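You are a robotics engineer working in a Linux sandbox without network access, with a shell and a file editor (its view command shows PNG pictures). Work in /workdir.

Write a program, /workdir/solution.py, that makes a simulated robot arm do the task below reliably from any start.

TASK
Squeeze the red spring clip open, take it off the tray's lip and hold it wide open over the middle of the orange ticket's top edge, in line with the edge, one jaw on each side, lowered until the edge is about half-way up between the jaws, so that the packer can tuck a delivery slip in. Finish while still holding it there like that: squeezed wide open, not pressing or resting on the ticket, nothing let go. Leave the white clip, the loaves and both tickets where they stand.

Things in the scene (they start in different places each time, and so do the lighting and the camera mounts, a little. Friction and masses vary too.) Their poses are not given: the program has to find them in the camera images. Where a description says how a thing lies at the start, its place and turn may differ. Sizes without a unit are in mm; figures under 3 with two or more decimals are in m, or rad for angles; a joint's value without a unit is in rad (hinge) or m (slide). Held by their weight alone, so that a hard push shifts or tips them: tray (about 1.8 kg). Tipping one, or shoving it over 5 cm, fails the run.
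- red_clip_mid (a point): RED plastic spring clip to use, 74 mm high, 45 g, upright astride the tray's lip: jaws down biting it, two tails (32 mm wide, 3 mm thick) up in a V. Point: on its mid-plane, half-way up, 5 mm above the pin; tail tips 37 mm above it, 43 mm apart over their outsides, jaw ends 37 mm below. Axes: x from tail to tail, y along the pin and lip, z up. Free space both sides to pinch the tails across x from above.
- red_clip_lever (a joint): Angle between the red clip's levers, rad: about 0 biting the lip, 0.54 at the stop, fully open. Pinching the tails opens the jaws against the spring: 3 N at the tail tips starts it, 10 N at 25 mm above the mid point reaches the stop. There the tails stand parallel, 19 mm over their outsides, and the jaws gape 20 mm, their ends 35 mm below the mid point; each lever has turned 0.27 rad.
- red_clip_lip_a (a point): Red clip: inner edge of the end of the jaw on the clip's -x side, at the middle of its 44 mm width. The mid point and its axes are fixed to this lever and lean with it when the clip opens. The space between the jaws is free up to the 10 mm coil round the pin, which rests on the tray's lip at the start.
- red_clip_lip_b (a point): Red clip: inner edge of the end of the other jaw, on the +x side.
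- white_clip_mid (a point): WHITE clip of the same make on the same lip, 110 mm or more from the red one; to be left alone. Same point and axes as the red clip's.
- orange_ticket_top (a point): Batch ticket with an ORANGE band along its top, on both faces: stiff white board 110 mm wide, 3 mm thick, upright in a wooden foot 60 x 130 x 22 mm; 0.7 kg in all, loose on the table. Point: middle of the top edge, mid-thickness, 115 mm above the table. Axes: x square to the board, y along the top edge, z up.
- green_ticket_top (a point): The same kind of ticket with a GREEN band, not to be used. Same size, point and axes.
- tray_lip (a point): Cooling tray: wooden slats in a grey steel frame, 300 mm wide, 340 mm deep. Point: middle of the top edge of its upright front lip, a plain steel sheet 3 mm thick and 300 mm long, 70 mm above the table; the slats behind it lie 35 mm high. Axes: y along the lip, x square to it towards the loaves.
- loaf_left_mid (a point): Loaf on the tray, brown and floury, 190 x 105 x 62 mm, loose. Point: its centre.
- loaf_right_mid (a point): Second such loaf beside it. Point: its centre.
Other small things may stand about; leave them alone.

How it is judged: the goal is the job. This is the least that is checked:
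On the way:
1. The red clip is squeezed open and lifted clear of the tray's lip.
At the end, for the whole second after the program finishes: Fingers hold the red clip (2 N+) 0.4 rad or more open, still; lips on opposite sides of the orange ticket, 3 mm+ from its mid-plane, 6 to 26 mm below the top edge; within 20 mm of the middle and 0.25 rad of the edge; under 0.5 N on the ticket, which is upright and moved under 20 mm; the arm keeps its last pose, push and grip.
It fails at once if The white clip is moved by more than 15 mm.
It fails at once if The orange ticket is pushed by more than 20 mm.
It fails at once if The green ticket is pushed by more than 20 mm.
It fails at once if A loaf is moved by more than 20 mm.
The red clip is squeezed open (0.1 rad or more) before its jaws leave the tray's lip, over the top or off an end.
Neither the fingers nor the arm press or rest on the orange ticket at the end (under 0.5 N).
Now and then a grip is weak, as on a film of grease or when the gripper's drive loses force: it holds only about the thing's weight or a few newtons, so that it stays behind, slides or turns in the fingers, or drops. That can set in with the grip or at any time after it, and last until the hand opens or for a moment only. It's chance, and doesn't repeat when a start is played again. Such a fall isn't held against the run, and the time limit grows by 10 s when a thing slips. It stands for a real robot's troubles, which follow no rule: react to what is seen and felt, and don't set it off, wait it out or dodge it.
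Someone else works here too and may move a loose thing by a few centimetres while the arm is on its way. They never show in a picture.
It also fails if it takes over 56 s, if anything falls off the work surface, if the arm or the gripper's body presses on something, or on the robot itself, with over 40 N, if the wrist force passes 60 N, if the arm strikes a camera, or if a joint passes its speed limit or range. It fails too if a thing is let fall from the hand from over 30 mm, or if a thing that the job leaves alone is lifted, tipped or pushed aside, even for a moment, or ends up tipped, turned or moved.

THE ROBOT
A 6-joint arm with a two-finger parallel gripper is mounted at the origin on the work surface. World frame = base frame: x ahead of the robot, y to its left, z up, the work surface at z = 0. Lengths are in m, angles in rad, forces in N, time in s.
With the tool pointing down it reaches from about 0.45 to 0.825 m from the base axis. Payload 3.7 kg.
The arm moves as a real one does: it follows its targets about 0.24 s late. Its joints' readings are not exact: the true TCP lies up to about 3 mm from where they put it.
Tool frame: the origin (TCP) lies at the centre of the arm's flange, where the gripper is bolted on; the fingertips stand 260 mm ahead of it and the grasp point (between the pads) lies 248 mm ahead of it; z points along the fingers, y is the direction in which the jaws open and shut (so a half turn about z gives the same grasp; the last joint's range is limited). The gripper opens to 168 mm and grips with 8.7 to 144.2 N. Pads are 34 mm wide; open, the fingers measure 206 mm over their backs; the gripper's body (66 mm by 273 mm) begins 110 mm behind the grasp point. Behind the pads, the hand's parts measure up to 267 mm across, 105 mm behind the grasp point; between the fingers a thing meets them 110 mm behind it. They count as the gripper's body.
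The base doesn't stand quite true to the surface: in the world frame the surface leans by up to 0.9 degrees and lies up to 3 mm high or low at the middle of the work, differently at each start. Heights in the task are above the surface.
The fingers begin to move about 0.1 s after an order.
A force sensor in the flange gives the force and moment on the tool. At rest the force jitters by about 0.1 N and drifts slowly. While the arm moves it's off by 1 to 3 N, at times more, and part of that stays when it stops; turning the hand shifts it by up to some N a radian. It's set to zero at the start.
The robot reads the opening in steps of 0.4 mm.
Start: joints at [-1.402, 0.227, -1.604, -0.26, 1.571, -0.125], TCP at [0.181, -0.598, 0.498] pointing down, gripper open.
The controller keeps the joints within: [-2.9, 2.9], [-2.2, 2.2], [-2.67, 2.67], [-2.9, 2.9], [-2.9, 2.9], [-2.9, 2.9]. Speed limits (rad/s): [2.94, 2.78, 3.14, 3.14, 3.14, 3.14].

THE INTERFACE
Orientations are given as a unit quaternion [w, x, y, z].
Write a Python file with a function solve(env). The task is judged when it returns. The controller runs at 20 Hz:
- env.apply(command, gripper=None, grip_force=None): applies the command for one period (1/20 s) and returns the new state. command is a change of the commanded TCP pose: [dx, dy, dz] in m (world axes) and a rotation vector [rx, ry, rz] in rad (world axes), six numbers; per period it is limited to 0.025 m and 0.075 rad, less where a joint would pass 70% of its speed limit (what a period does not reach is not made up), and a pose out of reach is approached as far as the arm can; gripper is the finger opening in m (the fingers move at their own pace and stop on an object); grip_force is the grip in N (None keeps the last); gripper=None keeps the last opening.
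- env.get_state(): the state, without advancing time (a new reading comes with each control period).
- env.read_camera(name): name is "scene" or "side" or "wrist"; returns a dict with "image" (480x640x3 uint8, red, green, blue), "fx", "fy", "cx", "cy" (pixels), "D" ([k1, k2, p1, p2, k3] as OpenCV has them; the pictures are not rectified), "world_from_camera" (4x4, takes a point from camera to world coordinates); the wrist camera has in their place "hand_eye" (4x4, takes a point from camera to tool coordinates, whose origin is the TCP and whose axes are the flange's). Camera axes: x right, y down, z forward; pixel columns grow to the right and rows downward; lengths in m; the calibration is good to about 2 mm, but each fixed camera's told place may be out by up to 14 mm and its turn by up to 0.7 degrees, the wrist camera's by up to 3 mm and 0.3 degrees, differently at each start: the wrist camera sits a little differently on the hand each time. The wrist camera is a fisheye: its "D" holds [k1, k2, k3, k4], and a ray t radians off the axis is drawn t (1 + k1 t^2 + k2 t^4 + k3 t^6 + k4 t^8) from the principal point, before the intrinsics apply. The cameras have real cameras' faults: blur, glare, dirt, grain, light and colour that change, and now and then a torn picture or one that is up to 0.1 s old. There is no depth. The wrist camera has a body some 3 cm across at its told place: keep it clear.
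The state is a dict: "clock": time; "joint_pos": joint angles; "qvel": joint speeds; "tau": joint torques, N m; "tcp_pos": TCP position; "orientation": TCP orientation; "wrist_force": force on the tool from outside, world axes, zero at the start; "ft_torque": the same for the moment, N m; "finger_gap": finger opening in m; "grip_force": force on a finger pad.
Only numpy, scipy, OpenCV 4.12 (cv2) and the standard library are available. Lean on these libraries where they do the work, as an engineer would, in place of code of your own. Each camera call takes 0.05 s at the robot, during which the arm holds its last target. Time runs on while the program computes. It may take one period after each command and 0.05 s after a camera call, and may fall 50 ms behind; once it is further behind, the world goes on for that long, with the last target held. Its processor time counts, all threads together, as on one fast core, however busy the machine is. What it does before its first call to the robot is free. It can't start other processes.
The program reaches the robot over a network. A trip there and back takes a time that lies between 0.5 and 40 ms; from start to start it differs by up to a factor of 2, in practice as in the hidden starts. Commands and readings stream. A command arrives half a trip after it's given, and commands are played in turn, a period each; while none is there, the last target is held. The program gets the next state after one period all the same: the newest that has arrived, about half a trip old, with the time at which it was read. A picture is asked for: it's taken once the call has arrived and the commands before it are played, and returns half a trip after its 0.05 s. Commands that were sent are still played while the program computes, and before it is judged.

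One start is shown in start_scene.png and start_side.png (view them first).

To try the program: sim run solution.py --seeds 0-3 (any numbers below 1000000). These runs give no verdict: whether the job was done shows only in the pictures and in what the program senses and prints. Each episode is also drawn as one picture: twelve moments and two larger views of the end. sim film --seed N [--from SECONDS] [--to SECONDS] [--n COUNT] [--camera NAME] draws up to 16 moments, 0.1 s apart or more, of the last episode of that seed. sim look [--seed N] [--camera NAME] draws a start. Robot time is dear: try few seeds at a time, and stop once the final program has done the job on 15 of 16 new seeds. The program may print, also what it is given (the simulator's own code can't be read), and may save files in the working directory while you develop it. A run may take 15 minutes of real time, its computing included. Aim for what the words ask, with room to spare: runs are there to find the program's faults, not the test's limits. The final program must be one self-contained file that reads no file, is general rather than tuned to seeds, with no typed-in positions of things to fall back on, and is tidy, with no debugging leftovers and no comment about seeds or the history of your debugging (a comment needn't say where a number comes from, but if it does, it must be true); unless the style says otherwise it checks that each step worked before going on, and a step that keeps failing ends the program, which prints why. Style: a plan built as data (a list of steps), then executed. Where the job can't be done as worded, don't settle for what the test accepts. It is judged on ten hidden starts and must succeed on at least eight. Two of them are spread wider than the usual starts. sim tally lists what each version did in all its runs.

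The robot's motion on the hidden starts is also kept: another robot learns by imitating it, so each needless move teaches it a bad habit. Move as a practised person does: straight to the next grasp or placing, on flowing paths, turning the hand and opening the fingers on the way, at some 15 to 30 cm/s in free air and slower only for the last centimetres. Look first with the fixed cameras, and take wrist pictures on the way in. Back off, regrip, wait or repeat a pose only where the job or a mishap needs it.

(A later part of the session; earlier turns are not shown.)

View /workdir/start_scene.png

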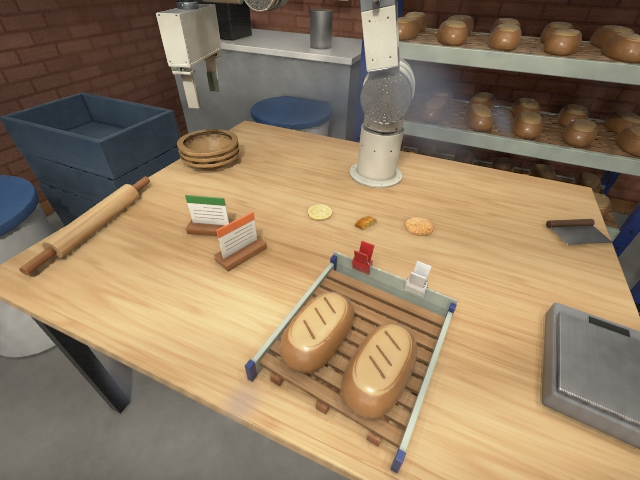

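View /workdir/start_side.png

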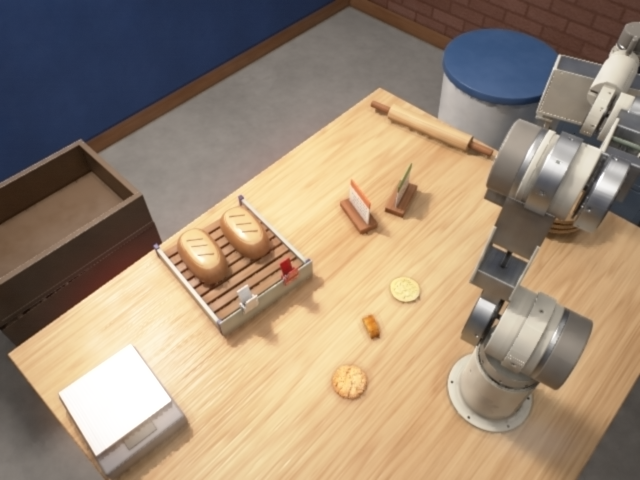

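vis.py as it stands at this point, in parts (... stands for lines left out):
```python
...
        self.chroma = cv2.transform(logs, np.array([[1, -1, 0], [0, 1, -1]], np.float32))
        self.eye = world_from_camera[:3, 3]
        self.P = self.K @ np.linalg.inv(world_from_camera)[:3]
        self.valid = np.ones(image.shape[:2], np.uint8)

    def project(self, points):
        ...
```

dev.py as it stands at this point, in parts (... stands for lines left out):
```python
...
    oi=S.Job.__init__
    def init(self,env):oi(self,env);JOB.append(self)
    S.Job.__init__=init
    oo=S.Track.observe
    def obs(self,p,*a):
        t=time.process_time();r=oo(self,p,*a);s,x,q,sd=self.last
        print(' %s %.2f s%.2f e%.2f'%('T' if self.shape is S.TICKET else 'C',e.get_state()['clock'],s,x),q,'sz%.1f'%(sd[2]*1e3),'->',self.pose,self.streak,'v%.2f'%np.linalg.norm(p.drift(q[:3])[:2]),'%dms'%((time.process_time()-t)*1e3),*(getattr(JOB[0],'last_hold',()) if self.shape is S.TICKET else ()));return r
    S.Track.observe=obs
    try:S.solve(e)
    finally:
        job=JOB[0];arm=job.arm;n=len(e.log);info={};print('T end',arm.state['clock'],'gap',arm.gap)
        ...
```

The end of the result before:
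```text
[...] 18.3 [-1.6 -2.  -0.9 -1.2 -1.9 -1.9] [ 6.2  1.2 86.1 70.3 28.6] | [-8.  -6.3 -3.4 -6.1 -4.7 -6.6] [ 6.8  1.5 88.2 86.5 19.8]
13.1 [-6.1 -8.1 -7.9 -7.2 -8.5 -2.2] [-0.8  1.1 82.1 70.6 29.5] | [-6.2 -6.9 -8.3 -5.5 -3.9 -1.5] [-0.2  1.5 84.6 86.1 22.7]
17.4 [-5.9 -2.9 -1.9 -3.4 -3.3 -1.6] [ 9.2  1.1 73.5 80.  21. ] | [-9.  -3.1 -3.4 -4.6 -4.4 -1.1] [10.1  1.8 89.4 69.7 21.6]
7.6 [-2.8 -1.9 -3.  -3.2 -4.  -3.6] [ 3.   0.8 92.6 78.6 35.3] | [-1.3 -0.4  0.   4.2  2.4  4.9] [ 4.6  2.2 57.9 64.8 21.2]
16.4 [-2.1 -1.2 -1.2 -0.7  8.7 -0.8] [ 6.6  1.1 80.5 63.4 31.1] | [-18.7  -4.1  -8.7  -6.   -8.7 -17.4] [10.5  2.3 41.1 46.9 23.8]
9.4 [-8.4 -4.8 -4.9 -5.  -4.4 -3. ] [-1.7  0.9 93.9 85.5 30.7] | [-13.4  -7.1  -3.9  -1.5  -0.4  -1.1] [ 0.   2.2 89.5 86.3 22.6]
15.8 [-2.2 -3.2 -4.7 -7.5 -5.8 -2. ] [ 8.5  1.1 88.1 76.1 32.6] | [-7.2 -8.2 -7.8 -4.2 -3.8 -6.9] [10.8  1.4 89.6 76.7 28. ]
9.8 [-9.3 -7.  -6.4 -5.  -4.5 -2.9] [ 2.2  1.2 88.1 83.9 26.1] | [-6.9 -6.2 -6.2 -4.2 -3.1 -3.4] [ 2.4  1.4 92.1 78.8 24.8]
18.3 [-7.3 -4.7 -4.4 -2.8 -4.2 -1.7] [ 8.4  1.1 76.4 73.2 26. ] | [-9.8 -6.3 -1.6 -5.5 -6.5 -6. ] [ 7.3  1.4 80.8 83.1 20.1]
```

```bash
cd /workdir; python3 - <<'E'
import pickle,glob,numpy as np
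for f in sorted(glob.glob('data/r_*.pkl')):
    L=[s for _,_,s in pickle.load(open(f,'rb'))[0]];i=next(i for i,s in enumerate(L) if s['grip_force']>21)
    g=np.array([s['grip_force'] for s in L[i+2:]]);p=np.array([s['finger_gap'] for s in L[i+2:]]);print(f,g.min().round(1),g.max().round(1),p.min().round(4),p.max().round(4))
E
awk '/^seed 1[056]:/{p=1} /STEP straddle/{p=0} p' out1.txt out2.txt | cut -c1-150; sim tally | tail
```

```text
data/r_1633818539.pkl 30.0 30.0 0.0187 0.0187
data/r_1634723988.pkl 29.6 29.6 0.019 0.019
data/r_1635233510.pkl 29.8 29.9 0.0187 0.019
data/r_1671441441.pkl 29.8 29.9 0.0187 0.0187
data/r_1672254668.pkl 29.9 29.9 0.0187 0.0187
data/r_1672410778.pkl 29.9 29.9 0.0187 0.0187
data/r_1672597736.pkl 29.9 30.0 0.0187 0.0187
data/r_1690577794.pkl 30.0 30.0 0.0187 0.0187
data/r_1690719790.pkl 29.9 29.9 0.0187 0.0187
data/r_1690903964.pkl 30.0 30.0 0.0187 0.0187
data/r_1691098357.pkl 29.9 29.9 0.0187 0.0187
data/r_1814385818.pkl 29.7 29.7 0.019 0.019
data/r_1814573782.pkl 29.9 29.9 0.0187 0.0187
data/r_1814859373.pkl 29.8 29.8 0.019 0.019
data/r_1815268143.pkl 29.9 29.9 0.0187 0.019
data/r_1839459348.pkl 29.9 29.9 0.0187 0.0187
data/r_1840085682.pkl 29.6 29.7 0.019 0.019
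data/r_1840851515.pkl 29.8 29.9 0.0187 0.019
data/r_1841209011.pkl 30.0 30.0 0.0187 0.0187
data/r_1858031970.pkl 29.5 29.6 0.019 0.019
data/r_1859028987.pkl 29.9 29.9 0.0187 0.0187
seed 10: ran (17.05 s, 0.46 s of it while the program computed)
  peaks (forces smoothed over 0.04 s; joint_speed as a share of its limit): {'wrist_N': 13.01, 'joint_speed': 0.45}
  printed:
    STEP look 0.0
    LOOK 0.84 [0.5706 0.2887 0.075  0.9425] 0.92 [ 0.5317 -0.1518  0.115   2.4784]
    STEP reach 0.11
     C 4.55 s0.41 e0.50 [0.5194 0.2753 0.0972 1.395 ] sz5.2 -> [0.5706 0.2887 0.075  0.9425] 0 v0.30 28ms
     C 4.71 s0.45 e0.64 [0.5143 0.2875 0.0844 1.3974] sz5.7 -> [0.5706 0.2887 0.075  0.9425] 0 v0.25 29ms
     C 4.86 s0.74 e0.84 [0.5748 0.2776 0.0791 0.9988] sz2.1 -> [0.5748 0.2789 0.0773 0.9981] 1 v0.20 23ms
     C 5.02 s0.78 e0.86 [0.5744 0.2783 0.0776 1.0144] sz2.1 -> [0.5747 0.2781 0.0776 1.0084] 2 v0.13 16ms
     C 5.17 s0.77 e0.86 [0.5741 0.2771 0.0801 1.0106] sz2.2 -> [0.5744 0.2775 0.0782 1.0095] 3 v0.04 19ms
     C 5.32 s0.78 e0.86 [0.5741 0.277  0.0791 1.0111] sz2.0 -> [0.5743 0.2773 0.0784 1.0102] 4 v0.02 18ms
seed 15: ran (19.42 s, 0.5 s of it while the program computed)
  peaks (forces smoothed over 0.04 s; joint_speed as a share of its limit): {'wrist_N': 15.54, 'joint_speed': 0.28}
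  printed:
    STEP look 0.0
    LOOK 0.84 [0.5353 0.3744 0.075  1.1519] 0.75 [ 0.5474 -0.1873  0.115   1.9548]
    STEP reach 0.11
     C 5.01 s0.33 e0.41 [0.5873 0.3486 0.0829 0.8534] sz4.4 -> [0.5353 0.3744 0.075  1.1519] 0 v0.28 27ms
     C 5.17 s0.70 e0.92 [0.5432 0.3799 0.0693 1.073 ] sz5.5 -> [0.5428 0.3781 0.0735 1.0745] 1 v0.21 22ms
     C 5.33 s0.75 e0.81 [0.5407 0.3731 0.089  1.0365] sz2.2 -> [0.5412 0.3762 0.0811 1.0499] 2 v0.18 20ms
     C 5.48 s0.84 e0.88 [0.5402 0.3742 0.0859 1.0497] sz1.7 -> [0.5406 0.3753 0.0829 1.0495] 3 v0.10 17ms
     C 5.64 s0.84 e0.87 [0.5398 0.3741 0.0877 1.054 ] sz1.8 -> [0.5402 0.3751 0.0837 1.0489] 4 v0.03 23ms
     C 5.81 s0.84 e0.86 [0.5401 0.3748 0.0837 1.0452] sz1.5 -> [0.5401 0.3749 0.0838 1.0475] 5 v0.01 20ms
seed 16: ran (16.66 s, 0.42 s of it while the program computed)
  peaks (forces smoothed over 0.04 s; joint_speed as a share of its limit): {'wrist_N': 12.02, 'joint_speed': 0.45}
  printed:
    STEP look 0.0
    LOOK 0.83 [0.5441 0.1775 0.075  0.9774] 0.66 [ 0.5841 -0.0858  0.115   2.234 ]
    STEP reach 0.11
     C 4.03 s0.30 e0.44 [0.5601 0.1462 0.0472 0.8473] sz5.8 -> [0.5441 0.1775 0.075  0.9774] 0 v0.27 27ms
     C 4.18 s0.44 e0.65 [0.6006 0.201  0.0519 1.0947] sz3.1 -> [0.5441 0.1775 0.075  0.9774] 0 v0.21 28ms
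     C 4.33 s0.73 e0.83 [0.5306 0.1854 0.0797 1.049 ] sz2.4 -> [0.5308 0.186  0.0776 1.0491] 1 v0.17 28ms
     C 4.49 s0.82 e0.86 [0.5294 0.1858 0.0831 1.0708] sz2.0 -> [0.5298 0.1872 0.0794 1.0614] 2 v0.10 20ms
     C 4.64 s0.84 e0.87 [0.5294 0.1849 0.085  1.0827] sz1.6 -> [0.5295 0.1859 0.0809 1.073 ] 3 v0.04 17ms
     C 4.80 s0.84 e0.87 [0.5287 0.1848 0.0855 1.0801] sz1.6 -> [0.5291 0.1855 0.0819 1.0769] 4 v0.05 24ms
version 1, grab.py: 64 runs, on seeds 0-63; peak wrist force 0 N, highest fall 0 mm, largest shift of a thing to be left alone 0 mm
version 2, ex1.py: 1 runs, on seeds 0; peak wrist force 1 N, highest fall 0 mm, largest shift of a thing to be left alone 0 mm
version 3, ex2.py: 1 runs, on seeds 0; peak wrist force 20 N, highest fall 0 mm, largest shift of a thing to be left alone 0 mm
version 4, ex3.py: 1 runs, on seeds 0; peak wrist force 12 N, highest fall 0 mm, largest shift of a thing to be left alone 0 mm
version 5, dev.py: 11 runs, on seeds 0-10; peak wrist force 15 N, highest fall 0 mm, largest shift of a thing to be left alone 2 mm
version 6, dev.py: 10 runs, on seeds 11-20; peak wrist force 16 N, highest fall 0 mm, largest shift of a thing to be left alone 2 mm
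The program as it stands hasn't run.
```

```bash
cd /workdir; cp solution.py v1.py; python3 - <<'E'
s=open('solution.py').read()
def cut(a,b):return s[s.index(a):s.index(b)]
head='''"""Take the red spring clip off the tray's lip and hold it wide open over the orange ticket.

The fixed cameras give rough poses. The wrist camera refines them on the way in, by drawing
each thing's shape and fitting the drawing to the picture; the fixed cameras, which look from
the side, then gauge how deep the jaws hang. The job is the list PLAN at the end of the file.
Lengths are in m and angles in rad, except that shapes are written in mm.
"""
import itertools
from collections import Counter, namedtuple

import cv2
import numpy as np
from scipy.optimize import least_squares
from scipy.spatial.transform import Rotation

cv2.setNumThreads(1)

# The things
LIP_HEIGHT = 0.070
PIN_HEIGHT = 0.075               # of the clip's pin while its coil rests on the lip
TICKET_HEIGHT = 0.115
JAW_LENGTH = 0.030               # from the pin to the ends of the open jaws
TAIL_RISE = 0.004                # the tails' tips rise by this much as they are squeezed
SHUT_CLIP_GAP = 0.043            # over the tails' tips
OPEN_CLIP_GAP = (0.015, 0.022)   # finger gaps that mean the tails are held at the stop

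# The robot
PERIOD = 0.05
GRASP_POINT = np.array([0, 0, 0.248])    # in the tool frame
WRIST_RANGE = 2.65               # of the last joint, with a margin
SHOULDER_OFFSET = 0.078          # of the tool from the plane that the first joint turns
BODY_ROW = 336                   # the gripper's body fills the wrist picture below this row

# The job
APPROACH_GAP = 0.074
GRIP_FORCE = 30.0
GRIP_ABOVE_PIN = 0.025           # the grasp point, with the clip squeezed
JAW_DEPTH = 0.0145               # of the jaws' ends below the ticket's edge
SIDE_VIEW_BIAS = 0.004           # the fixed cameras make the jaws out this much too high
CLIP_HOVER, TICKET_HOVER = 0.06, 0.038   # the hand goes below these only once it is lined up
TRAVEL_HEIGHT = 0.245            # of the grasp point
TRAVEL_SPEED = 0.28
TURN_SPEED = 1.0
CONTACT_FORCE = 6.0
MAX_FAILURES = 3                 # of one step


class StepFailed(Exception):
    """A step did not do what it should."""


class NotSeen(StepFailed):
    """The cameras do not show a thing where it should be."""


class OffTarget(StepFailed):
    """The hand met something, or is not where the thing is."""


class WeakGrip(StepFailed):
    """The clip is between the fingers, but not wide open."""


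class EmptyHand(StepFailed):
    """The clip is not between the fingers."""


'''
geo=cut("# ------------------------------------------------------------------ geometry","# A shape is a list")
shapes='''def placed(parts, matrix):
    return [(transform(matrix, corners), material) for corners, material in parts]


# A shape is a list of convex parts (corners, material 0..3), drawn in order, and for each
# material how much redder than the table it is, in log(R/G).
Shape = namedtuple("Shape", "parts redness")

# The clip: origin on the pin, x along the pin, z up. Levers are given open; SHUT turns them.
SHUT = Rotation.from_rotvec([-0.27, 0, 0])
JAW = np.vstack([box((-22, 22), (6.5, 9.5), (0,)), box((-22, 22), (10, 13), (-30,))])
TAIL = box((-15.5, 15.5), (6.2, 9.8), (0, 46))
TAIL_TIP = box((-15.5, 15.5), (6.2, 9.8), (45.5, 46))
TAIL_EDGE = box((15, 15.5), (6.2, 9.8), (0, 46))
LUGS = [box((-21, -17), (-10, 10), (-3.5, 3.5)), box((17, 21), (-10, 10), (-3.5, 3.5))]
HINGE = [(lug, 0) for lug in LUGS] + [(box((-17, 17), (-3, 3), (-1, 1)), 1)]
PAD = box((-15, 15), (9.8, 27), (170, 260))      # in the tool frame, shut on a tail

CLIP_FROM_AFAR = Shape(pair(SHUT.apply(JAW), 0) + pair(SHUT.apply(TAIL), 0), (0.8, 0, 0, 0))
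CLIP_ON_LIP = Shape([(box((-45, 45), (-1.5, 1.5), (-40, -5)), 1)] + HINGE
                    + pair(SHUT.apply(TAIL), 2, 3) + pair(SHUT.apply(TAIL_TIP), 0), (0.6, -0.2, 0.55, 0.55))

# The ticket: origin in the middle of the top edge, x along it, z up.
FOOT = box((-65, 65), (-30, 30), (-115, -93))
BOARD = box((-55, 55), (-1.5, 1.5), (-93, -19))
BAND = box((-55, 55), (-2.2, 2.2), (-19, 0))
EDGE = box((-55, 55), (-2.2, 2.2), (-0.1, 0))
TICKET = Shape([(FOOT, 0), (BOARD, 1), (BAND, 2), (EDGE, 3)], (0.13, -0.17, 0.45, 0.45))


def held_clip_parts(tool, hold):
    """The open clip and the pads, as the wrist camera sees them."""
    clip = tool @ in_hand(hold)
    far_pad, near_pad = placed(pair(PAD, 3), tool @ upright([0, hold[1], 0, 0]))
    return (placed(pair(JAW, 0) + HINGE, clip) + [far_pad]
            + placed(pair(TAIL, 2) + pair(TAIL_TIP, 0) + pair(TAIL_EDGE, 0), clip) + [near_pad])


def astride_parts(eye, tool, hold, ticket):
    """The held clip astride the ticket, as seen from the side by a camera at `eye`."""
    def levers_and_pad(side, material):
        return (placed([(corners * (1, -side, 1), material) for corners in (JAW, TAIL)], tool @ in_hand(hold)),
                placed([(PAD * (1, side, 1) + (0, hold[1], 0), 1)], tool))

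    near = np.sign((eye - tool[:3, 3]) @ tool[:3, 1])
    (far_lever, far_pad), (near_lever, near_pad) = levers_and_pad(-near, 0), levers_and_pad(near, 3)
    return (far_pad + far_lever + placed([(BOARD, 1), (BAND, 2)], upright(ticket))
            + placed([(lug, 3) for lug in LUGS], tool @ in_hand(hold)) + near_lever + near_pad)


'''
pics=cut("# ------------------------------------------------------------------ pictures","    def window(")
pics=pics.replace("        self.red = np.ascontiguousarray(self.chroma[..., 0])\n","").replace("self.red.shape","image.shape[:2]")
pics=pics.replace('''    """A rectified picture as the colour ratios log(R/G) and log(G/B), which shading leaves alone."""
''','''    """A rectified picture as the colour ratios log(R/G) and log(G/B), which shading leaves alone.

    `tool` is the hand's frame when it was taken, `motion` the hand's velocity and spin.
    """
''').replace('''shot, world_from_camera):
''','''shot, tool, motion):
        self.tool, self.motion = tool, motion
        world_from_camera = tool @ shot["hand_eye"] if "hand_eye" in shot else shot["world_from_camera"]
''')
pics+='''    def window(self, parts, margin):
        """(left, top, width, height) round some parts; it may reach outside the picture."""
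        pixels = self.project(np.vstack([corners for corners, _ in parts]))
        low, high = np.floor(pixels.min(0)) - margin, np.ceil(pixels.max(0)) + margin
        return (*low.astype(int), *np.minimum(high - low, 500).astype(int))

    def cut(self, window):
        """Colour ratios and validity inside a window."""
        left, top, width, height = window
        shift = np.float32([[1, 0, -left], [0, 1, -top]])
        return [cv2.warpAffine(layer, shift, (width, height), flags=cv2.INTER_NEAREST)
                for layer in (self.chroma, self.valid)]

    def draw(self, parts, window, blur, fine):
        """Each material's share of each pixel of a window, drawn `fine` times finer."""
        left, top, width, height = window
        canvas = np.zeros((height * fine, width * fine, 4), np.uint8)
        pixels = self.project(np.array([corners for corners, _ in parts]))
        pixels = np.round(((pixels - (left, top) + 0.5) * fine - 0.5) * 16).astype(np.int32)
        for corners, (_, material) in zip(pixels, parts):
            colour = [255 * (material == k) for k in range(4)]
            cv2.fillConvexPoly(canvas, cv2.convexHull(corners), colour, cv2.LINE_8, 4)
        shares = cv2.resize(canvas, (width, height), interpolation=cv2.INTER_AREA)
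        return cv2.GaussianBlur(shares.astype(np.float32) / 255, (0, 0), blur)

    def share_shown(self, parts):
        window = self.window(parts, 2)
        outline = self.draw(parts, window, 1.0, 1).sum(2)
        return (outline * self.cut(window)[1]).sum() / (outline.sum() + 1)


'''+cut("def detail(","def match(")+'''def match(picture, shape, pose, reach):
    """Slide a standing shape over its level by up to `reach`; returns (correlation, pose)."""
    parts = placed(shape.parts, upright(pose))
    left, top, width, height = window = picture.window(parts, 5)
    pixels_per_m = picture.K[0, 0] / np.linalg.norm(picture.eye - pose[:3])
    slack, size = int(reach * pixels_per_m) + 1, int(0.03 * pixels_per_m) * 2 + 1
    chroma, valid = picture.cut((left - slack, top - slack, width + 2 * slack, height + 2 * slack))
    valid = valid.astype(np.float32)
    red = detail(chroma[..., 0], size, valid)
    template = detail(picture.draw(parts, window, 1.0, 2) @ np.float32(shape.redness), size)
    shown = cv2.matchTemplate(valid, template ** 2, cv2.TM_CCORR).clip(0.25 * (template ** 2).sum() + 1e-6, None)
    energy = cv2.matchTemplate(red ** 2, np.ones_like(template), cv2.TM_CCORR).clip(1e-4 * template.size, None)
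    _, score, _, best = cv2.minMaxLoc(cv2.matchTemplate(red, template, cv2.TM_CCORR) / np.sqrt(shown * energy))
    return score, np.r_[picture.on_level(picture.project(pose[:3]) + best - slack, pose[2]), pose[3]]


def best_of(matches):
    return max(matches, key=lambda found: found[0])


class Comparison:
    """Compares drawings with a picture round the edges of `parts`; each material's colour is free."""

    def __init__(self, picture, parts, blur=1.8, fine=3, ratios=1, materials=(0, 1, 2, 3)):
        self.picture, self.blur, self.fine = picture, blur, fine
        self.window = picture.window(parts, 10)
        chroma, valid = picture.cut(self.window)
        rim = np.ones((2 * round(3 * blur) + 1,) * 2)
        edges = cv2.morphologyEx(picture.draw(parts, self.window, blur, 1), cv2.MORPH_GRADIENT, rim)
        self.pixels = rows, columns = np.nonzero((edges[..., materials].max(2) > 0.25) & (valid > 0))
        self.seen = chroma[rows, columns, :ratios].astype(float)
        self.backdrop = np.c_[np.ones(len(rows)), rows / 100, columns / 100]
        self.usable = len(rows) >= 200
        self.contrast = np.sqrt(self.seen.var(0).mean()) + 1e-3 if self.usable else 1.0

    def misfit(self, parts):
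        basis = np.c_[self.picture.draw(parts, self.window, self.blur, self.fine)[self.pixels], self.backdrop]
        colours = np.linalg.solve(basis.T @ basis + 1e-3 * np.eye(7), basis.T @ self.seen)
        return (self.seen - basis @ colours).ravel() / self.contrast

    def explained(self, parts):
        """The share of the picture's variance that a drawing accounts for."""
        return 1 - np.mean(self.misfit(parts) ** 2) if self.usable else 0.0

    def fit(self, build, guess, spread, steps):
        """Adjust the parameters of the drawing `build(parameters)`; returns (explained, parameters).

        `spread` is how far each may lie from `guess`; `steps` move the drawing by about a pixel.
        """
        def residuals(x):
            return np.r_[self.misfit(build(guess + x * steps)) / 1.5, x * steps / spread]

        def jacobian(x):
            return np.array([residuals(x + d) - residuals(x - d) for d in 0.5 * np.eye(len(x))]).T

        if self.usable:
            result = least_squares(residuals, np.zeros(len(guess)), jacobian, x_scale=4.0, max_nfev=5, ftol=5e-3)
            guess = guess + result.x * steps
        return self.explained(build(guess)), guess


'''
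search=cut("# ------------------------------------------------------------------ searching","# ------------------------------------------------------------------ following")
search+='''def find_bare_table(pictures, near):
    """(x, y) of a plain patch of table, wide enough for the fingers, not far from `near`."""
    clutter = sum(cv2.blur(np.abs(zone_map(picture, 0.0)).sum(2), (27, 27)) for picture in pictures)
    cost = clutter + 0.05 * np.linalg.norm(ZONE_XY - near, axis=2)
    cost[np.abs(np.linalg.norm(ZONE_XY, axis=2) - 0.56) > 0.09] = np.inf
    return ZONE_XY[np.unravel_index(cost.argmin(), cost.shape)]


def gauge_edge_height(picture, hold, ticket):
    """Height of the ticket's edge as gauged against the held clip, or None if the picture is poor.

    Both are in one small patch of the picture, so the errors in the camera's mount cancel.
    """
    def build(x):       # shift of the whole scene, then of the hand against the ticket
        tool = picture.tool.copy()
        tool[:3, 3] += x[2:]
        return placed(astride_parts(picture.eye, tool, hold, ticket), upright([x[0], x[1], 0, 0]))

    scene = Shape(placed(build(np.zeros(5)), upright([*-ticket[:3], 0])), (0.5, -0.17, 0.45, 0.8))
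    score, seen_at = match(picture, scene, np.r_[ticket[:3], 0], 0.04)
    guess = np.r_[seen_at[:2] - ticket[:2], 0, 0, SIDE_VIEW_BIAS]
    comparison = Comparison(picture, build(guess), blur=1.0, fine=6, ratios=2, materials=(0, 2, 3))
    explained, x = comparison.fit(build, guess, np.r_[0.02, 0.02, 0.001, 0.001, 0.01], np.full(5, 0.003))
    return ticket[2] - x[4] + SIDE_VIEW_BIAS if score > 0.55 and explained > 0.65 else None


'''
track='''# ------------------------------------------------------------------ following with the wrist camera

class Track:
    """Pose (x, y, z, yaw) of a standing thing; x, y and yaw are filtered over wrist pictures."""

    UNKNOWN = np.diag([0.1, 0.1, 0.5]) ** 2
    PLANAR = [0, 1, 3]

    def __init__(self, name, shape, pose, least_shown):
        self.name, self.shape, self.pose, self.least_shown = name, shape, pose, least_shown
        self.covariance = self.UNKNOWN
        self.agreeing = 0        # pictures that bear the pose out
        self.misses = 0          # pictures in a row that do not show the thing
        self.doubted = False     # the last picture showed it somewhere else
        self.heights = []        # its apparent heights, which its size in the picture gives roughly

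    @property
    def sure(self):
        return self.agreeing >= 2 and not self.doubted and not self.misses

    def measure(self, picture):
        """The pose that a picture shows, or None."""
        def build(pose):
            return placed(self.shape.parts, upright(pose))

        turns = (0,) if self.sure else (0, -0.14, 0.14, -0.28, 0.28)
        score, guess = best_of(match(picture, self.shape, self.pose + (0, 0, 0, turn), 0.07) for turn in turns)
        explained, pose = Comparison(picture, build(guess)).fit(
            build, guess, np.r_[0.03, 0.03, 0.01, 0.3], np.r_[0.0007, 0.0007, 0.004, 0.02])
        if score < 0.52 or explained < 0.68:
            return None
        self.heights.append(pose[2])
        return np.r_[picture.on_level(picture.project(pose[:3]), self.pose[2]), pose[3]]

    def observe(self, picture):
        if picture.share_shown(placed(self.shape.parts, upright(self.pose))) < self.least_shown:
            return
        pose = self.measure(picture)
        self.misses = self.misses + 1 if pose is None else 0
        if pose is None:
            return
        velocity, spin = picture.motion
        drift = np.r_[(velocity + np.cross(spin, pose[:3] - picture.tool[:3, 3]))[:2], spin[2]]
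        # The moment of a picture is not known well, so one taken on the move counts for less.
        noise = 0.04 ** 2 * np.outer(drift, drift) + np.diag([0.001, 0.001, 0.015]) ** 2
        covariance = self.covariance + np.diag([0.001, 0.001, 0.01]) ** 2
        change = (pose - self.pose)[self.PLANAR]
        if change @ np.linalg.solve(covariance + noise, change) > 20:
            if self.sure:        # one picture may be torn or old; two mean that the thing was moved
                self.doubted = True
                return
            covariance, self.agreeing = self.UNKNOWN, 0
        gain = covariance @ np.linalg.inv(covariance + noise)
        self.pose[self.PLANAR] += gain @ change
        self.covariance = covariance - gain @ covariance
        self.agreeing, self.doubted = self.agreeing + 1, False


'''
arm=cut("# ------------------------------------------------------------------ the arm","    def speed(")
arm=arm.replace("np.r_[0, 0, GRASP_REACH]","GRASP_POINT").replace("[0, 0, GRASP_REACH]","GRASP_POINT")
arm=arm.replace('''    def lift_force(''','''    @property
    def position(self):
        """Where the grasp point is."""
        return transform(self.tool(), GRASP_POINT)

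    def lift_force(''')
arm+='''    def speed(self):
        """Of the grasp point, over the last two periods."""
        before = self.history[-3:][0]
        moved = np.linalg.norm(self.position - transform(self.tool(before), GRASP_POINT))
        return moved / max(self.state["clock"] - before["clock"], PERIOD)

    def picture(self, camera):
        before = self.state
        shot = self.env.read_camera(camera)
        self.note(self.env.get_state())
        span = max(self.state["clock"] - before["clock"], PERIOD)
        self.behind = min(self.behind + span, 0.15)
        first, last = self.tool(before), self.tool()
        velocity = (last[:3, 3] - first[:3, 3]) / span
        spin = Rotation.from_matrix(last[:3, :3] @ first[:3, :3].T).as_rotvec() / span
        # The picture is about a period older than the state that follows it.
        tool = frame(last[:3, 3] - PERIOD * velocity,
                     Rotation.from_rotvec(-PERIOD * spin) * Rotation.from_matrix(last[:3, :3]))
        picture = Picture(shot, tool, (velocity, spin))
        if camera == "wrist":
            picture.valid[BODY_ROW:] = 0
        return picture

    def fixed_pictures(self):
        return [self.picture("scene"), self.picture("side")]

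'''+cut("    def ignore_fingers","# ------------------------------------------------------------------ the steps")
job='''# ------------------------------------------------------------------ the steps

class Job:
    """What is known so far, and the steps of the plan. A step that does not work raises StepFailed."""

    def __init__(self, env):
        self.arm = Arm(env)
        self.clip = self.ticket = None       # Tracks
        self.hold = None                     # the held clip's pin in the tool frame, and its pitch
        self.edge_heights = []               # of the ticket, gauged against the held clip
        self.side_cameras = itertools.cycle(("scene", "side"))
        self.free_force = None               # the wrist's reading in free air, while going down

    # Where the hand must go

    def over_clip(self, height):
        """The hand's pose at `height` above the grasp."""
        x, y, z, yaw = self.clip.pose
        return np.r_[x, y, z + GRIP_ABOVE_PIN - TAIL_RISE + height, nearest_half_turn(yaw, self.arm.goal[3]), 0]

    def over_ticket(self, height, yaw=None):
        """The hand's pose that puts the jaws `height` above their place astride the ticket."""
        yaw = nearest_half_turn(self.ticket.pose[3], self.arm.goal[3]) if yaw is None else yaw
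        pitch = -self.hold[3]
        pin = self.ticket.pose[:3] + (0, 0, JAW_LENGTH - JAW_DEPTH + height)
        return np.r_[pin - tool_rotation(yaw, pitch).apply(self.hold[:3] - GRASP_POINT), yaw, pitch]

    def jaw_ends(self):
        return transform(self.arm.tool() @ in_hand(self.hold), np.r_[0, 0, -JAW_LENGTH])

    # Sensing on the way

    def check_grip(self):
        gap = self.arm.gap
        if gap < OPEN_CLIP_GAP[0]:
            raise EmptyHand("the clip is not between the fingers")
        if gap > OPEN_CLIP_GAP[1]:
            raise WeakGrip(f"the clip is not wide open: the fingers are {1000 * gap:.0f} mm apart")

    def tick(self):
        """One control period, minding the grip and the wrist force."""
        self.arm.tick()
        if self.hold is not None:
            self.check_grip()
        if self.free_force is not None and self.arm.lift_force() - self.free_force > CONTACT_FORCE:
            raise OffTarget("the hand met something on the way down")

    def finish_motion(self, speed):
        """Run the strokes out, until the arm is slower than `speed`."""
        while self.arm.time_left:
            self.tick()
        for _ in range(30):
            if self.arm.speed() < speed:
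                return
            self.tick()

    def watch_clip(self):
        picture = self.arm.picture("wrist")
        self.arm.ignore_fingers(picture)
        self.tick()
        self.clip.observe(picture)
        self.tick()

    def watch_hold(self, picture):
        """Follow the clip in the fingers; its depth and pitch are changed only when it has clearly slipped."""
        def build(hold):
            return held_clip_parts(picture.tool, hold)

        steps = np.r_[0.0006, 0.0006, 0.002, 0.02]
        explained, hold = Comparison(picture, build(self.hold)).fit(
            build, self.hold, np.r_[0.003, 0.003, 0.0001, 0.001], steps)
        self.last_hold = (hold, explained)
        if explained > 0.35:
            self.hold[:2] += 0.6 * (hold[:2] - self.hold[:2])

    def watch_ticket(self):
        picture = self.arm.picture("wrist")
        self.watch_hold(picture)
        self.tick()
        self.arm.ignore_fingers(picture)
        levers = placed(pair(JAW, 0) + pair(TAIL, 0), picture.tool @ in_hand(self.hold))
        picture.ignore(np.vstack([corners for corners, _ in levers]), 5)
        self.ticket.observe(picture)
        self.tick()
        if self.ticket.sure and np.linalg.norm(self.jaw_ends()[:2] - self.ticket.pose[:2]) < 0.006:
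            height = gauge_edge_height(self.arm.picture(next(self.side_cameras)), self.hold, self.ticket.pose)
            self.last_gauge = height
            if height is not None:
                self.edge_heights = self.edge_heights[-4:] + [height]
                self.ticket.pose[2] = np.median(self.edge_heights)
            self.tick()

    def close_in(self, track, watch, goal, arrival):
        """Follow a thing with the wrist camera until the hand is lined up above it."""
        arm = self.arm
        arrival += arm.time
        while arm.time < arrival - 0.5:
            self.tick()
        track.agreeing = track.misses = 0
        while arm.time < arrival + 3.0 and track.misses < 6:
            watch()
            offset = goal() - arm.goal
            arm.nudge(goal())
            if track.sure and arm.time > arrival and np.linalg.norm(offset[:2]) < 0.004 and arm.time_left < 0.45:
                return
        raise NotSeen(f"the wrist camera does not find the {track.name} below the hand")

    def go_down(self, track, watch, goal, speed):
        """Go down to `goal()`, correcting it while there is time."""
        arm = self.arm
        self.free_force = arm.lift_force(8)
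        end = arm.time + arm.aim(goal(), speed, 0.35)
        while arm.time < end - 0.3:
            watch()
            if np.linalg.norm((goal() - arm.goal)[:2]) > 0.007:
                raise OffTarget(f"the {track.name} has moved")
            arm.nudge(goal())

    # The job's steps

    def look(self):
        pictures = self.arm.fixed_pictures()
        self.look_for_clip(pictures)
        self.look_for_ticket(pictures)

    def look_for_clip(self, pictures=None):
        score, pose = find_clip(pictures or self.arm.fixed_pictures())
        if score < 0.4:
            raise NotSeen("the fixed cameras do not show the red clip on the tray's lip")
        self.clip = Track("red clip", CLIP_ON_LIP, pose, least_shown=0.7)

    def look_for_ticket(self, pictures=None):
        score, pose = find_ticket(pictures or self.arm.fixed_pictures())
        if score < 0.5:
            raise NotSeen("the fixed cameras do not show the orange ticket")
        self.ticket = Track("orange ticket", TICKET, pose, least_shown=0.2)

    def travel(self, goal, sink_speed):
        """Swing over to `goal`, rounding the corner into the descent; returns the time to be above it."""
        arm = self.arm
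        arrival = arm.aim(np.r_[goal[:2], arm.goal[2], goal[3:]], TRAVEL_SPEED, 0.55)
        arm.aim(goal, sink_speed, 0.4, delay=arrival - 0.45)
        return arrival

    def reach(self):
        goal = self.over_clip(CLIP_HOVER)
        goal[3] = self.arm.wrist_yaw(goal[:2], goal[3])
        arrival = self.travel(goal, 0.12)
        self.arm.tick(APPROACH_GAP, GRIP_FORCE)
        self.close_in(self.clip, self.watch_clip, lambda: self.over_clip(CLIP_HOVER), arrival)

    def straddle(self):
        self.go_down(self.clip, self.watch_clip, lambda: self.over_clip(0), 0.09)
        self.finish_motion(0.03)
        self.free_force = None

    def squeeze(self):
        """Close gently, rising with the tails so that the clip is not pressed down."""
        arm = self.arm
        arm.aim_height(arm.goal[2] + TAIL_RISE, 0.02, 0.15)
        for gap in np.r_[np.full(3, min(arm.gap, 0.049)), 0.045:0.012:-0.004]:
            arm.tick(gap, GRIP_FORCE)
        for _ in range(10):
            arm.tick(0.0)
            if arm.state["grip_force"] > 0.7 * GRIP_FORCE:
                break
        self.check_grip()
        self.hold = np.r_[GRASP_POINT + (0, 0, GRIP_ABOVE_PIN), 0]
        self.edge_heights = [self.ticket.pose[2]]

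    def lift(self):
        """Straight up; the swing may begin once the jaws are clear of the lip."""
        arm = self.arm
        arm.aim_height(TRAVEL_HEIGHT, 0.2, 0.4)
        self.tick()
        self.watch_hold(arm.picture("wrist"))
        while arm.time_left > 0.5:
            self.tick()

    def carry(self):
        yaw = self.arm.wrist_yaw(self.ticket.pose[:2], self.ticket.pose[3])
        arrival = self.travel(self.over_ticket(TICKET_HOVER, yaw), 0.08)
        self.close_in(self.ticket, self.watch_ticket, lambda: self.over_ticket(TICKET_HOVER), arrival)

    def lower(self):
        self.go_down(self.ticket, self.watch_ticket, lambda: self.over_ticket(0), 0.05)
        self.finish_motion(0.006)

    def confirm(self):
        """Look once more with the arm at rest, and correct what is worth correcting."""
        arm = self.arm
        for _ in range(5):
            self.watch_ticket()
            goal = self.over_ticket(0)
            error = tool_rotation(goal[3]).inv().apply(goal[:3] - arm.position)
            print("END", error, self.edge_heights)
            if not self.ticket.sure:
                continue
            if np.all(np.abs(error) < (0.006, 0.002, 0.003)):
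                return
            if abs(error[1]) > 0.007:
                break
            arm.stop(at=arm.position)
            arm.aim(goal, 0.03, 0.2)
            self.finish_motion(0.006)
        raise OffTarget("the clip does not hang squarely astride the ticket's edge")


Step = namedtuple("Step", "name action")

PLAN = [
    Step("look", Job.look),
    Step("reach", Job.reach),
    Step("straddle", Job.straddle),
    Step("squeeze", Job.squeeze),
    Step("lift", Job.lift),
    Step("carry", Job.carry),
    Step("lower", Job.lower),
    Step("confirm", Job.confirm),
]


def solve(env):
    job = Job(env)
    for step in PLAN:
        try:
            print("STEP", step.name, round(job.arm.state["clock"], 2))
            step.action(job)
        except StepFailed as failure:
            print(f"{step.name}: {failure}")
            for _ in range(20): job.arm.stop(); job.arm.tick()
            return
'''
arm=arm.replace('''    def stop(self):
        """Drop what is left of the strokes."""
        self.origin = self.origin + sum(stroke.done_at(self.time) for stroke in self.strokes)
        self.strokes = []
''','''    def stop(self):
        """Drop what is left of the strokes."""
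        self.origin = self.origin + sum(stroke.done_at(self.time) for stroke in self.strokes)
        self.strokes = []

    def resync(self):
        """With the arm at rest, take up any commands that it could not follow."""
        missed = self.tool()[:3, 3] - self.sent[:3, 3]
        self.sent[:3, 3] += missed
        self.origin = to_polar(self.goal + np.r_[missed, 0, 0])
        self.strokes = []
''')
job=job.replace("arm.stop(at=arm.position)","arm.resync()")
open('solution.py','w').write(head+geo+shapes+pics+search+track+arm+job)
d=open('dev.py').read()
a=d.index("    oo=S.Track.observe");b=d.index("    try:S.solve")
d=d[:a]+'''    om=S.Track.measure;of=S.Comparison.fit;last={}
    def fit(self,*a):r=of(self,*a);last['f']=r;return r
    S.Comparison.fit=fit
    def meas(self,p):
        t=time.process_time();r=om(self,p)
        print(' %s %.2f e%.2f'%('T' if self.shape is S.TICKET else 'C',e.get_state()['clock'],last['f'][0]),r,'z%.3f'%last['f'][1][2],'was',self.pose,self.agreeing,'v%.2f'%np.linalg.norm(p.motion[0]),'%dms'%((time.process_time()-t)*1e3),*((JOB[0].hold,) if self.shape is S.TICKET else ()));return r
    S.Track.measure=meas
    og=S.gauge_edge_height
    def gauge(p,h,t):r=og(p,h,t);print(' G',r and round(r*1e3,1),'e%.2f'%last['f'][0]);return r
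    S.gauge_edge_height=gauge
'''+d[b:]
open('dev.py','w').write(d)
E
sim run dev.py --seeds 21-28 > out3.txt; grep -E "^seed.*ran|peaks|PROBE|: the|Error|END" out3.txt; head -60 out3.txt
```

```text
seed 21: ran (17.08 s, 0.55 s of it while the program computed)
  peaks (forces smoothed over 0.04 s; joint_speed as a share of its limit): {'wrist_N': 13.07, 'joint_speed': 0.33}
    END [-0.0002  0.0001  0.0002] [np.float64(0.12150721691760186), np.float64(0.12168739629317343), np.float64(0.11955467590745114), np.float64(0.12378859510331416), np.float64(0.123407449016817)]
    PROBE depth 12.3  side clearance 6.6
seed 22: ran (18.87 s, 0.58 s of it while the program computed)
  peaks (forces smoothed over 0.04 s; joint_speed as a share of its limit): {'wrist_N': 12.34, 'joint_speed': 0.24}
    END [-0.0005 -0.0004  0.0009] [np.float64(0.12088422898956448), np.float64(0.1214335222644169), np.float64(0.12148096998968688), np.float64(0.12072177481514254), np.float64(0.12249117450086701)]
    PROBE depth 12.6  side clearance 6.7
seed 23: ran (16.54 s, 0.65 s of it while the program computed)
  peaks (forces smoothed over 0.04 s; joint_speed as a share of its limit): {'wrist_N': 14.57, 'joint_speed': 0.43}
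    END [0.0002 0.0001 0.0005] [np.float64(0.11428693589002333), np.float64(0.11929697525775215), np.float64(0.1175462519737765), np.float64(0.11873019542179145), np.float64(0.12285167570587528)]
    PROBE depth 14.1  side clearance 7.2
seed 24: ran (16.51 s, 0.65 s of it while the program computed)
  peaks (forces smoothed over 0.04 s; joint_speed as a share of its limit): {'wrist_N': 16.26, 'joint_speed': 0.26}
    END [-0.0005  0.0004  0.0012] [np.float64(0.11429756116317263), np.float64(0.11255287550619439), np.float64(0.11381776289225383), np.float64(0.11388489802222429), np.float64(0.11491095384740523)]
    PROBE depth 12.4  side clearance 5.6
seed 25: ran (18.37 s, 0.64 s of it while the program computed)
  peaks (forces smoothed over 0.04 s; joint_speed as a share of its limit): {'wrist_N': 11.73, 'joint_speed': 0.3}
    END [ 0.0002  0.0002 -0.    ] [np.float64(0.11500000000000002), np.float64(0.11767733012325744), np.float64(0.11940551464750083), np.float64(0.11867923147460827), np.float64(0.11887447864376817)]
    PROBE depth 12.9  side clearance 6.2
seed 26: ran (17.98 s, 0.45 s of it while the program computed)
  peaks (forces smoothed over 0.04 s; joint_speed as a share of its limit): {'wrist_N': 13.5, 'joint_speed': 0.19}
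    END [-0.0006 -0.0001  0.0009] [np.float64(0.11552100652019695), np.float64(0.11942774234242953), np.float64(0.11340810322689268), np.float64(0.1173393892321992), np.float64(0.12125676367052372)]
    PROBE depth 16.6  side clearance 7.7
seed 27: ran (17.28 s, 0.64 s of it while the program computed)
  peaks (forces smoothed over 0.04 s; joint_speed as a share of its limit): {'wrist_N': 14.29, 'joint_speed': 0.24}
    END [0.0001 0.0003 0.0015] [np.float64(0.11688410825305949), np.float64(0.1190856974444662), np.float64(0.11561025853460821), np.float64(0.11886825090355771), np.float64(0.11769604012852061)]
    PROBE depth 9.2  side clearance 6.6
seed 28: ran (17.4 s, 0.43 s of it while the program computed)
  peaks (forces smoothed over 0.04 s; joint_speed as a share of its limit): {'wrist_N': 12.27, 'joint_speed': 0.37}
    END [-0.0004  0.      0.0005] [np.float64(0.11500000000000003), np.float64(0.11765865854889039), np.float64(0.11855870916418633), np.float64(0.11968895393684445)]
    PROBE depth 13.0  side clearance 7.6
seed 21: ran (17.08 s, 0.55 s of it while the program computed)
  peaks (forces smoothed over 0.04 s; joint_speed as a share of its limit): {'wrist_N': 13.07, 'joint_speed': 0.33}
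  printed:
    STEP look 0.0
    STEP reach 0.11
     C 4.35 e0.87 [0.5234 0.2093 0.075  1.283 ] z0.081 was [0.5095 0.2024 0.075  1.2566] 0 v0.16 33ms
     C 4.50 e0.87 [0.524  0.2082 0.075  1.2844] z0.084 was [0.5234 0.2093 0.075  1.283 ] 1 v0.10 38ms
     C 4.65 e0.85 [0.5242 0.2082 0.075  1.2779] z0.080 was [0.5239 0.2084 0.075  1.284 ] 2 v0.11 21ms
     C 4.81 e0.83 [0.5242 0.2081 0.075  1.2857] z0.081 was [0.5241 0.2082 0.075  1.2809] 3 v0.11 21ms
    STEP straddle 4.86
     C 4.96 e0.85 [0.5238 0.2081 0.075  1.2877] z0.086 was [0.5241 0.2081 0.075  1.2833] 4 v0.12 22ms
     C 5.11 e0.85 [0.5239 0.2082 0.075  1.285 ] z0.081 was [0.524  0.2082 0.075  1.2855] 5 v0.10 26ms
     C 5.27 e0.84 [0.5236 0.2082 0.075  1.2733] z0.080 was [0.5239 0.2082 0.075  1.2852] 6 v0.08 31ms
     C 5.42 e0.83 [0.5237 0.2082 0.075  1.2807] z0.078 was [0.5238 0.2082 0.075  1.2795] 7 v0.07 23ms
     C 5.57 e0.83 [0.5237 0.2083 0.075  1.2735] z0.080 was [0.5237 0.2082 0.075  1.2801] 8 v0.08 31ms
     C 5.72 e0.82 [0.5235 0.208  0.075  1.2733] z0.079 was [0.5237 0.2082 0.075  1.2769] 9 v0.08 32ms
    STEP squeeze 6.12
    STEP lift 6.83
    STEP carry 7.47
     T 9.28 e0.93 [ 0.4949 -0.2132  0.115   2.0569] z0.124 was [ 0.486  -0.2149  0.115   2.0944] 0 v0.28 53ms [0.0001 0.0001 0.273  0.    ]
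     T 9.43 e0.86 [ 0.495  -0.2146  0.115   2.0543] z0.115 was [ 0.4949 -0.2133  0.115   2.057 ] 1 v0.17 41ms [0.0001 0.0001 0.273  0.    ]
     T 9.58 e0.87 [ 0.4968 -0.2131  0.115   2.0572] z0.113 was [ 0.4949 -0.2147  0.115   2.0566] 2 v0.16 25ms [0.0001 0.0002 0.273  0.    ]
     T 9.73 e0.86 [ 0.4959 -0.2118  0.115   2.064 ] z0.126 was [ 0.4956 -0.2151  0.115   2.0593] 3 v0.09 24ms [0.0001 0.0002 0.273  0.    ]
     G 119.9 e0.95
    STEP lower 9.94
     T 10.04 e0.87 [ 0.4961 -0.2114  0.1174  2.0495] z0.126 was [ 0.4957 -0.2137  0.1174  2.0611] 4 v0.06 24ms [0.0001 0.0002 0.273  0.    ]
     G 121.5 e0.68
     T 10.30 e0.87 [ 0.4963 -0.2114  0.1199  2.0547] z0.127 was [ 0.4961 -0.2117  0.1199  2.0543] 5 v0.07 27ms [0.0001 0.0002 0.273  0.    ]
     G 121.7 e0.94
     T 10.61 e0.87 [ 0.4966 -0.2108  0.1207  2.0479] z0.128 was [ 0.4962 -0.2115  0.1207  2.0544] 6 v0.05 34ms [0.0002 0.0002 0.273  0.    ]
     G 119.6 e0.71
     T 10.87 e0.88 [ 0.4963 -0.2102  0.1199  2.0486] z0.131 was [ 0.4965 -0.211   0.1199  2.0513] 7 v0.03 29ms [0.0003 0.0002 0.273  0.    ]
     G 123.8 e0.96
    STEP confirm 11.47
     T 11.63 e0.90 [ 0.4963 -0.2107  0.1215  2.0491] z0.128 was [ 0.4963 -0.2106  0.1215  2.05  ] 8 v0.00 35ms [0.0004 0.0002 0.273  0.    ]
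     G 123.4 e0.71
    END [-0.0002  0.0001  0.0002] [np.float64(0.12150721691760186), np.float64(0.12168739629317343), np.float64(0.11955467590745114), np.float64(0.12378859510331416), np.float64(0.123407449016817)]
    T end 11.7833 gap 0.018668999999999998
    PROBE depth 12.3  side clearance 6.6
    /workdir/data/r_2158769627.pkl
seed 22: ran (18.87 s, 0.58 s of it while the program computed)
  peaks (forces smoothed over 0.04 s; joint_speed as a share of its limit): {'wrist_N': 12.34, 'joint_speed': 0.24}
  printed:
    STEP look 0.0
    STEP reach 0.11
     C 4.63 e0.88 [0.5388 0.2947 0.075  1.9216] z0.080 was [0.5342 0.2962 0.075  1.9548] 0 v0.22 25ms
     C 4.79 e0.88 [0.5388 0.295  0.075  1.9145] z0.075 was [0.5388 0.2948 0.075  1.9216] 1 v0.17 28ms
     C 4.94 e0.86 [0.5383 0.2953 0.075  1.9154] z0.078 was [0.5388 0.2949 0.075  1.9174] 2 v0.10 23ms
     C 5.09 e0.86 [0.5383 0.2953 0.075  1.923 ] z0.078 was [0.5385 0.2952 0.075  1.9164] 3 v0.10 17ms
     C 5.25 e0.86 [0.5382 0.2952 0.075  1.9254] z0.078 was [0.5383 0.2953 0.075  1.9195] 4 v0.11 21ms
    STEP straddle 5.3
     C 5.40 e0.83 [0.5384 0.2951 0.075  1.9265] z0.077 was [0.5383 0.2952 0.075  1.9223] 5 v0.10 27ms
     C 5.55 e0.80 [0.5384 0.2953 0.075  1.9151] z0.077 was [0.5384 0.2952 0.075  1.9243] 6 v0.10 25ms
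     C 5.71 e0.77 [0.5383 0.2951 0.075  1.9134] z0.073 was [0.5384 0.2952 0.075  1.9199] 7 v0.08 26ms
     C 5.86 e0.75 [0.5383 0.2951 0.075  1.9171] z0.075 was [0.5383 0.2952 0.075  1.9168] 8 v0.07 21ms
     C 6.01 e0.74 [0.5381 0.295  0.075  1.9172] z0.073 was [0.5383 0.2951 0.075  1.9169] 9 v0.08 27ms
     C 6.17 e0.74 [0.5382 0.295  0.075  1.9206] z0.073 was [0.5382 0.2951 0.075  1.917 ] 10 v0.08 22ms
    STEP squeeze 6.57
    STEP lift 7.27
    STEP carry 7.97
```

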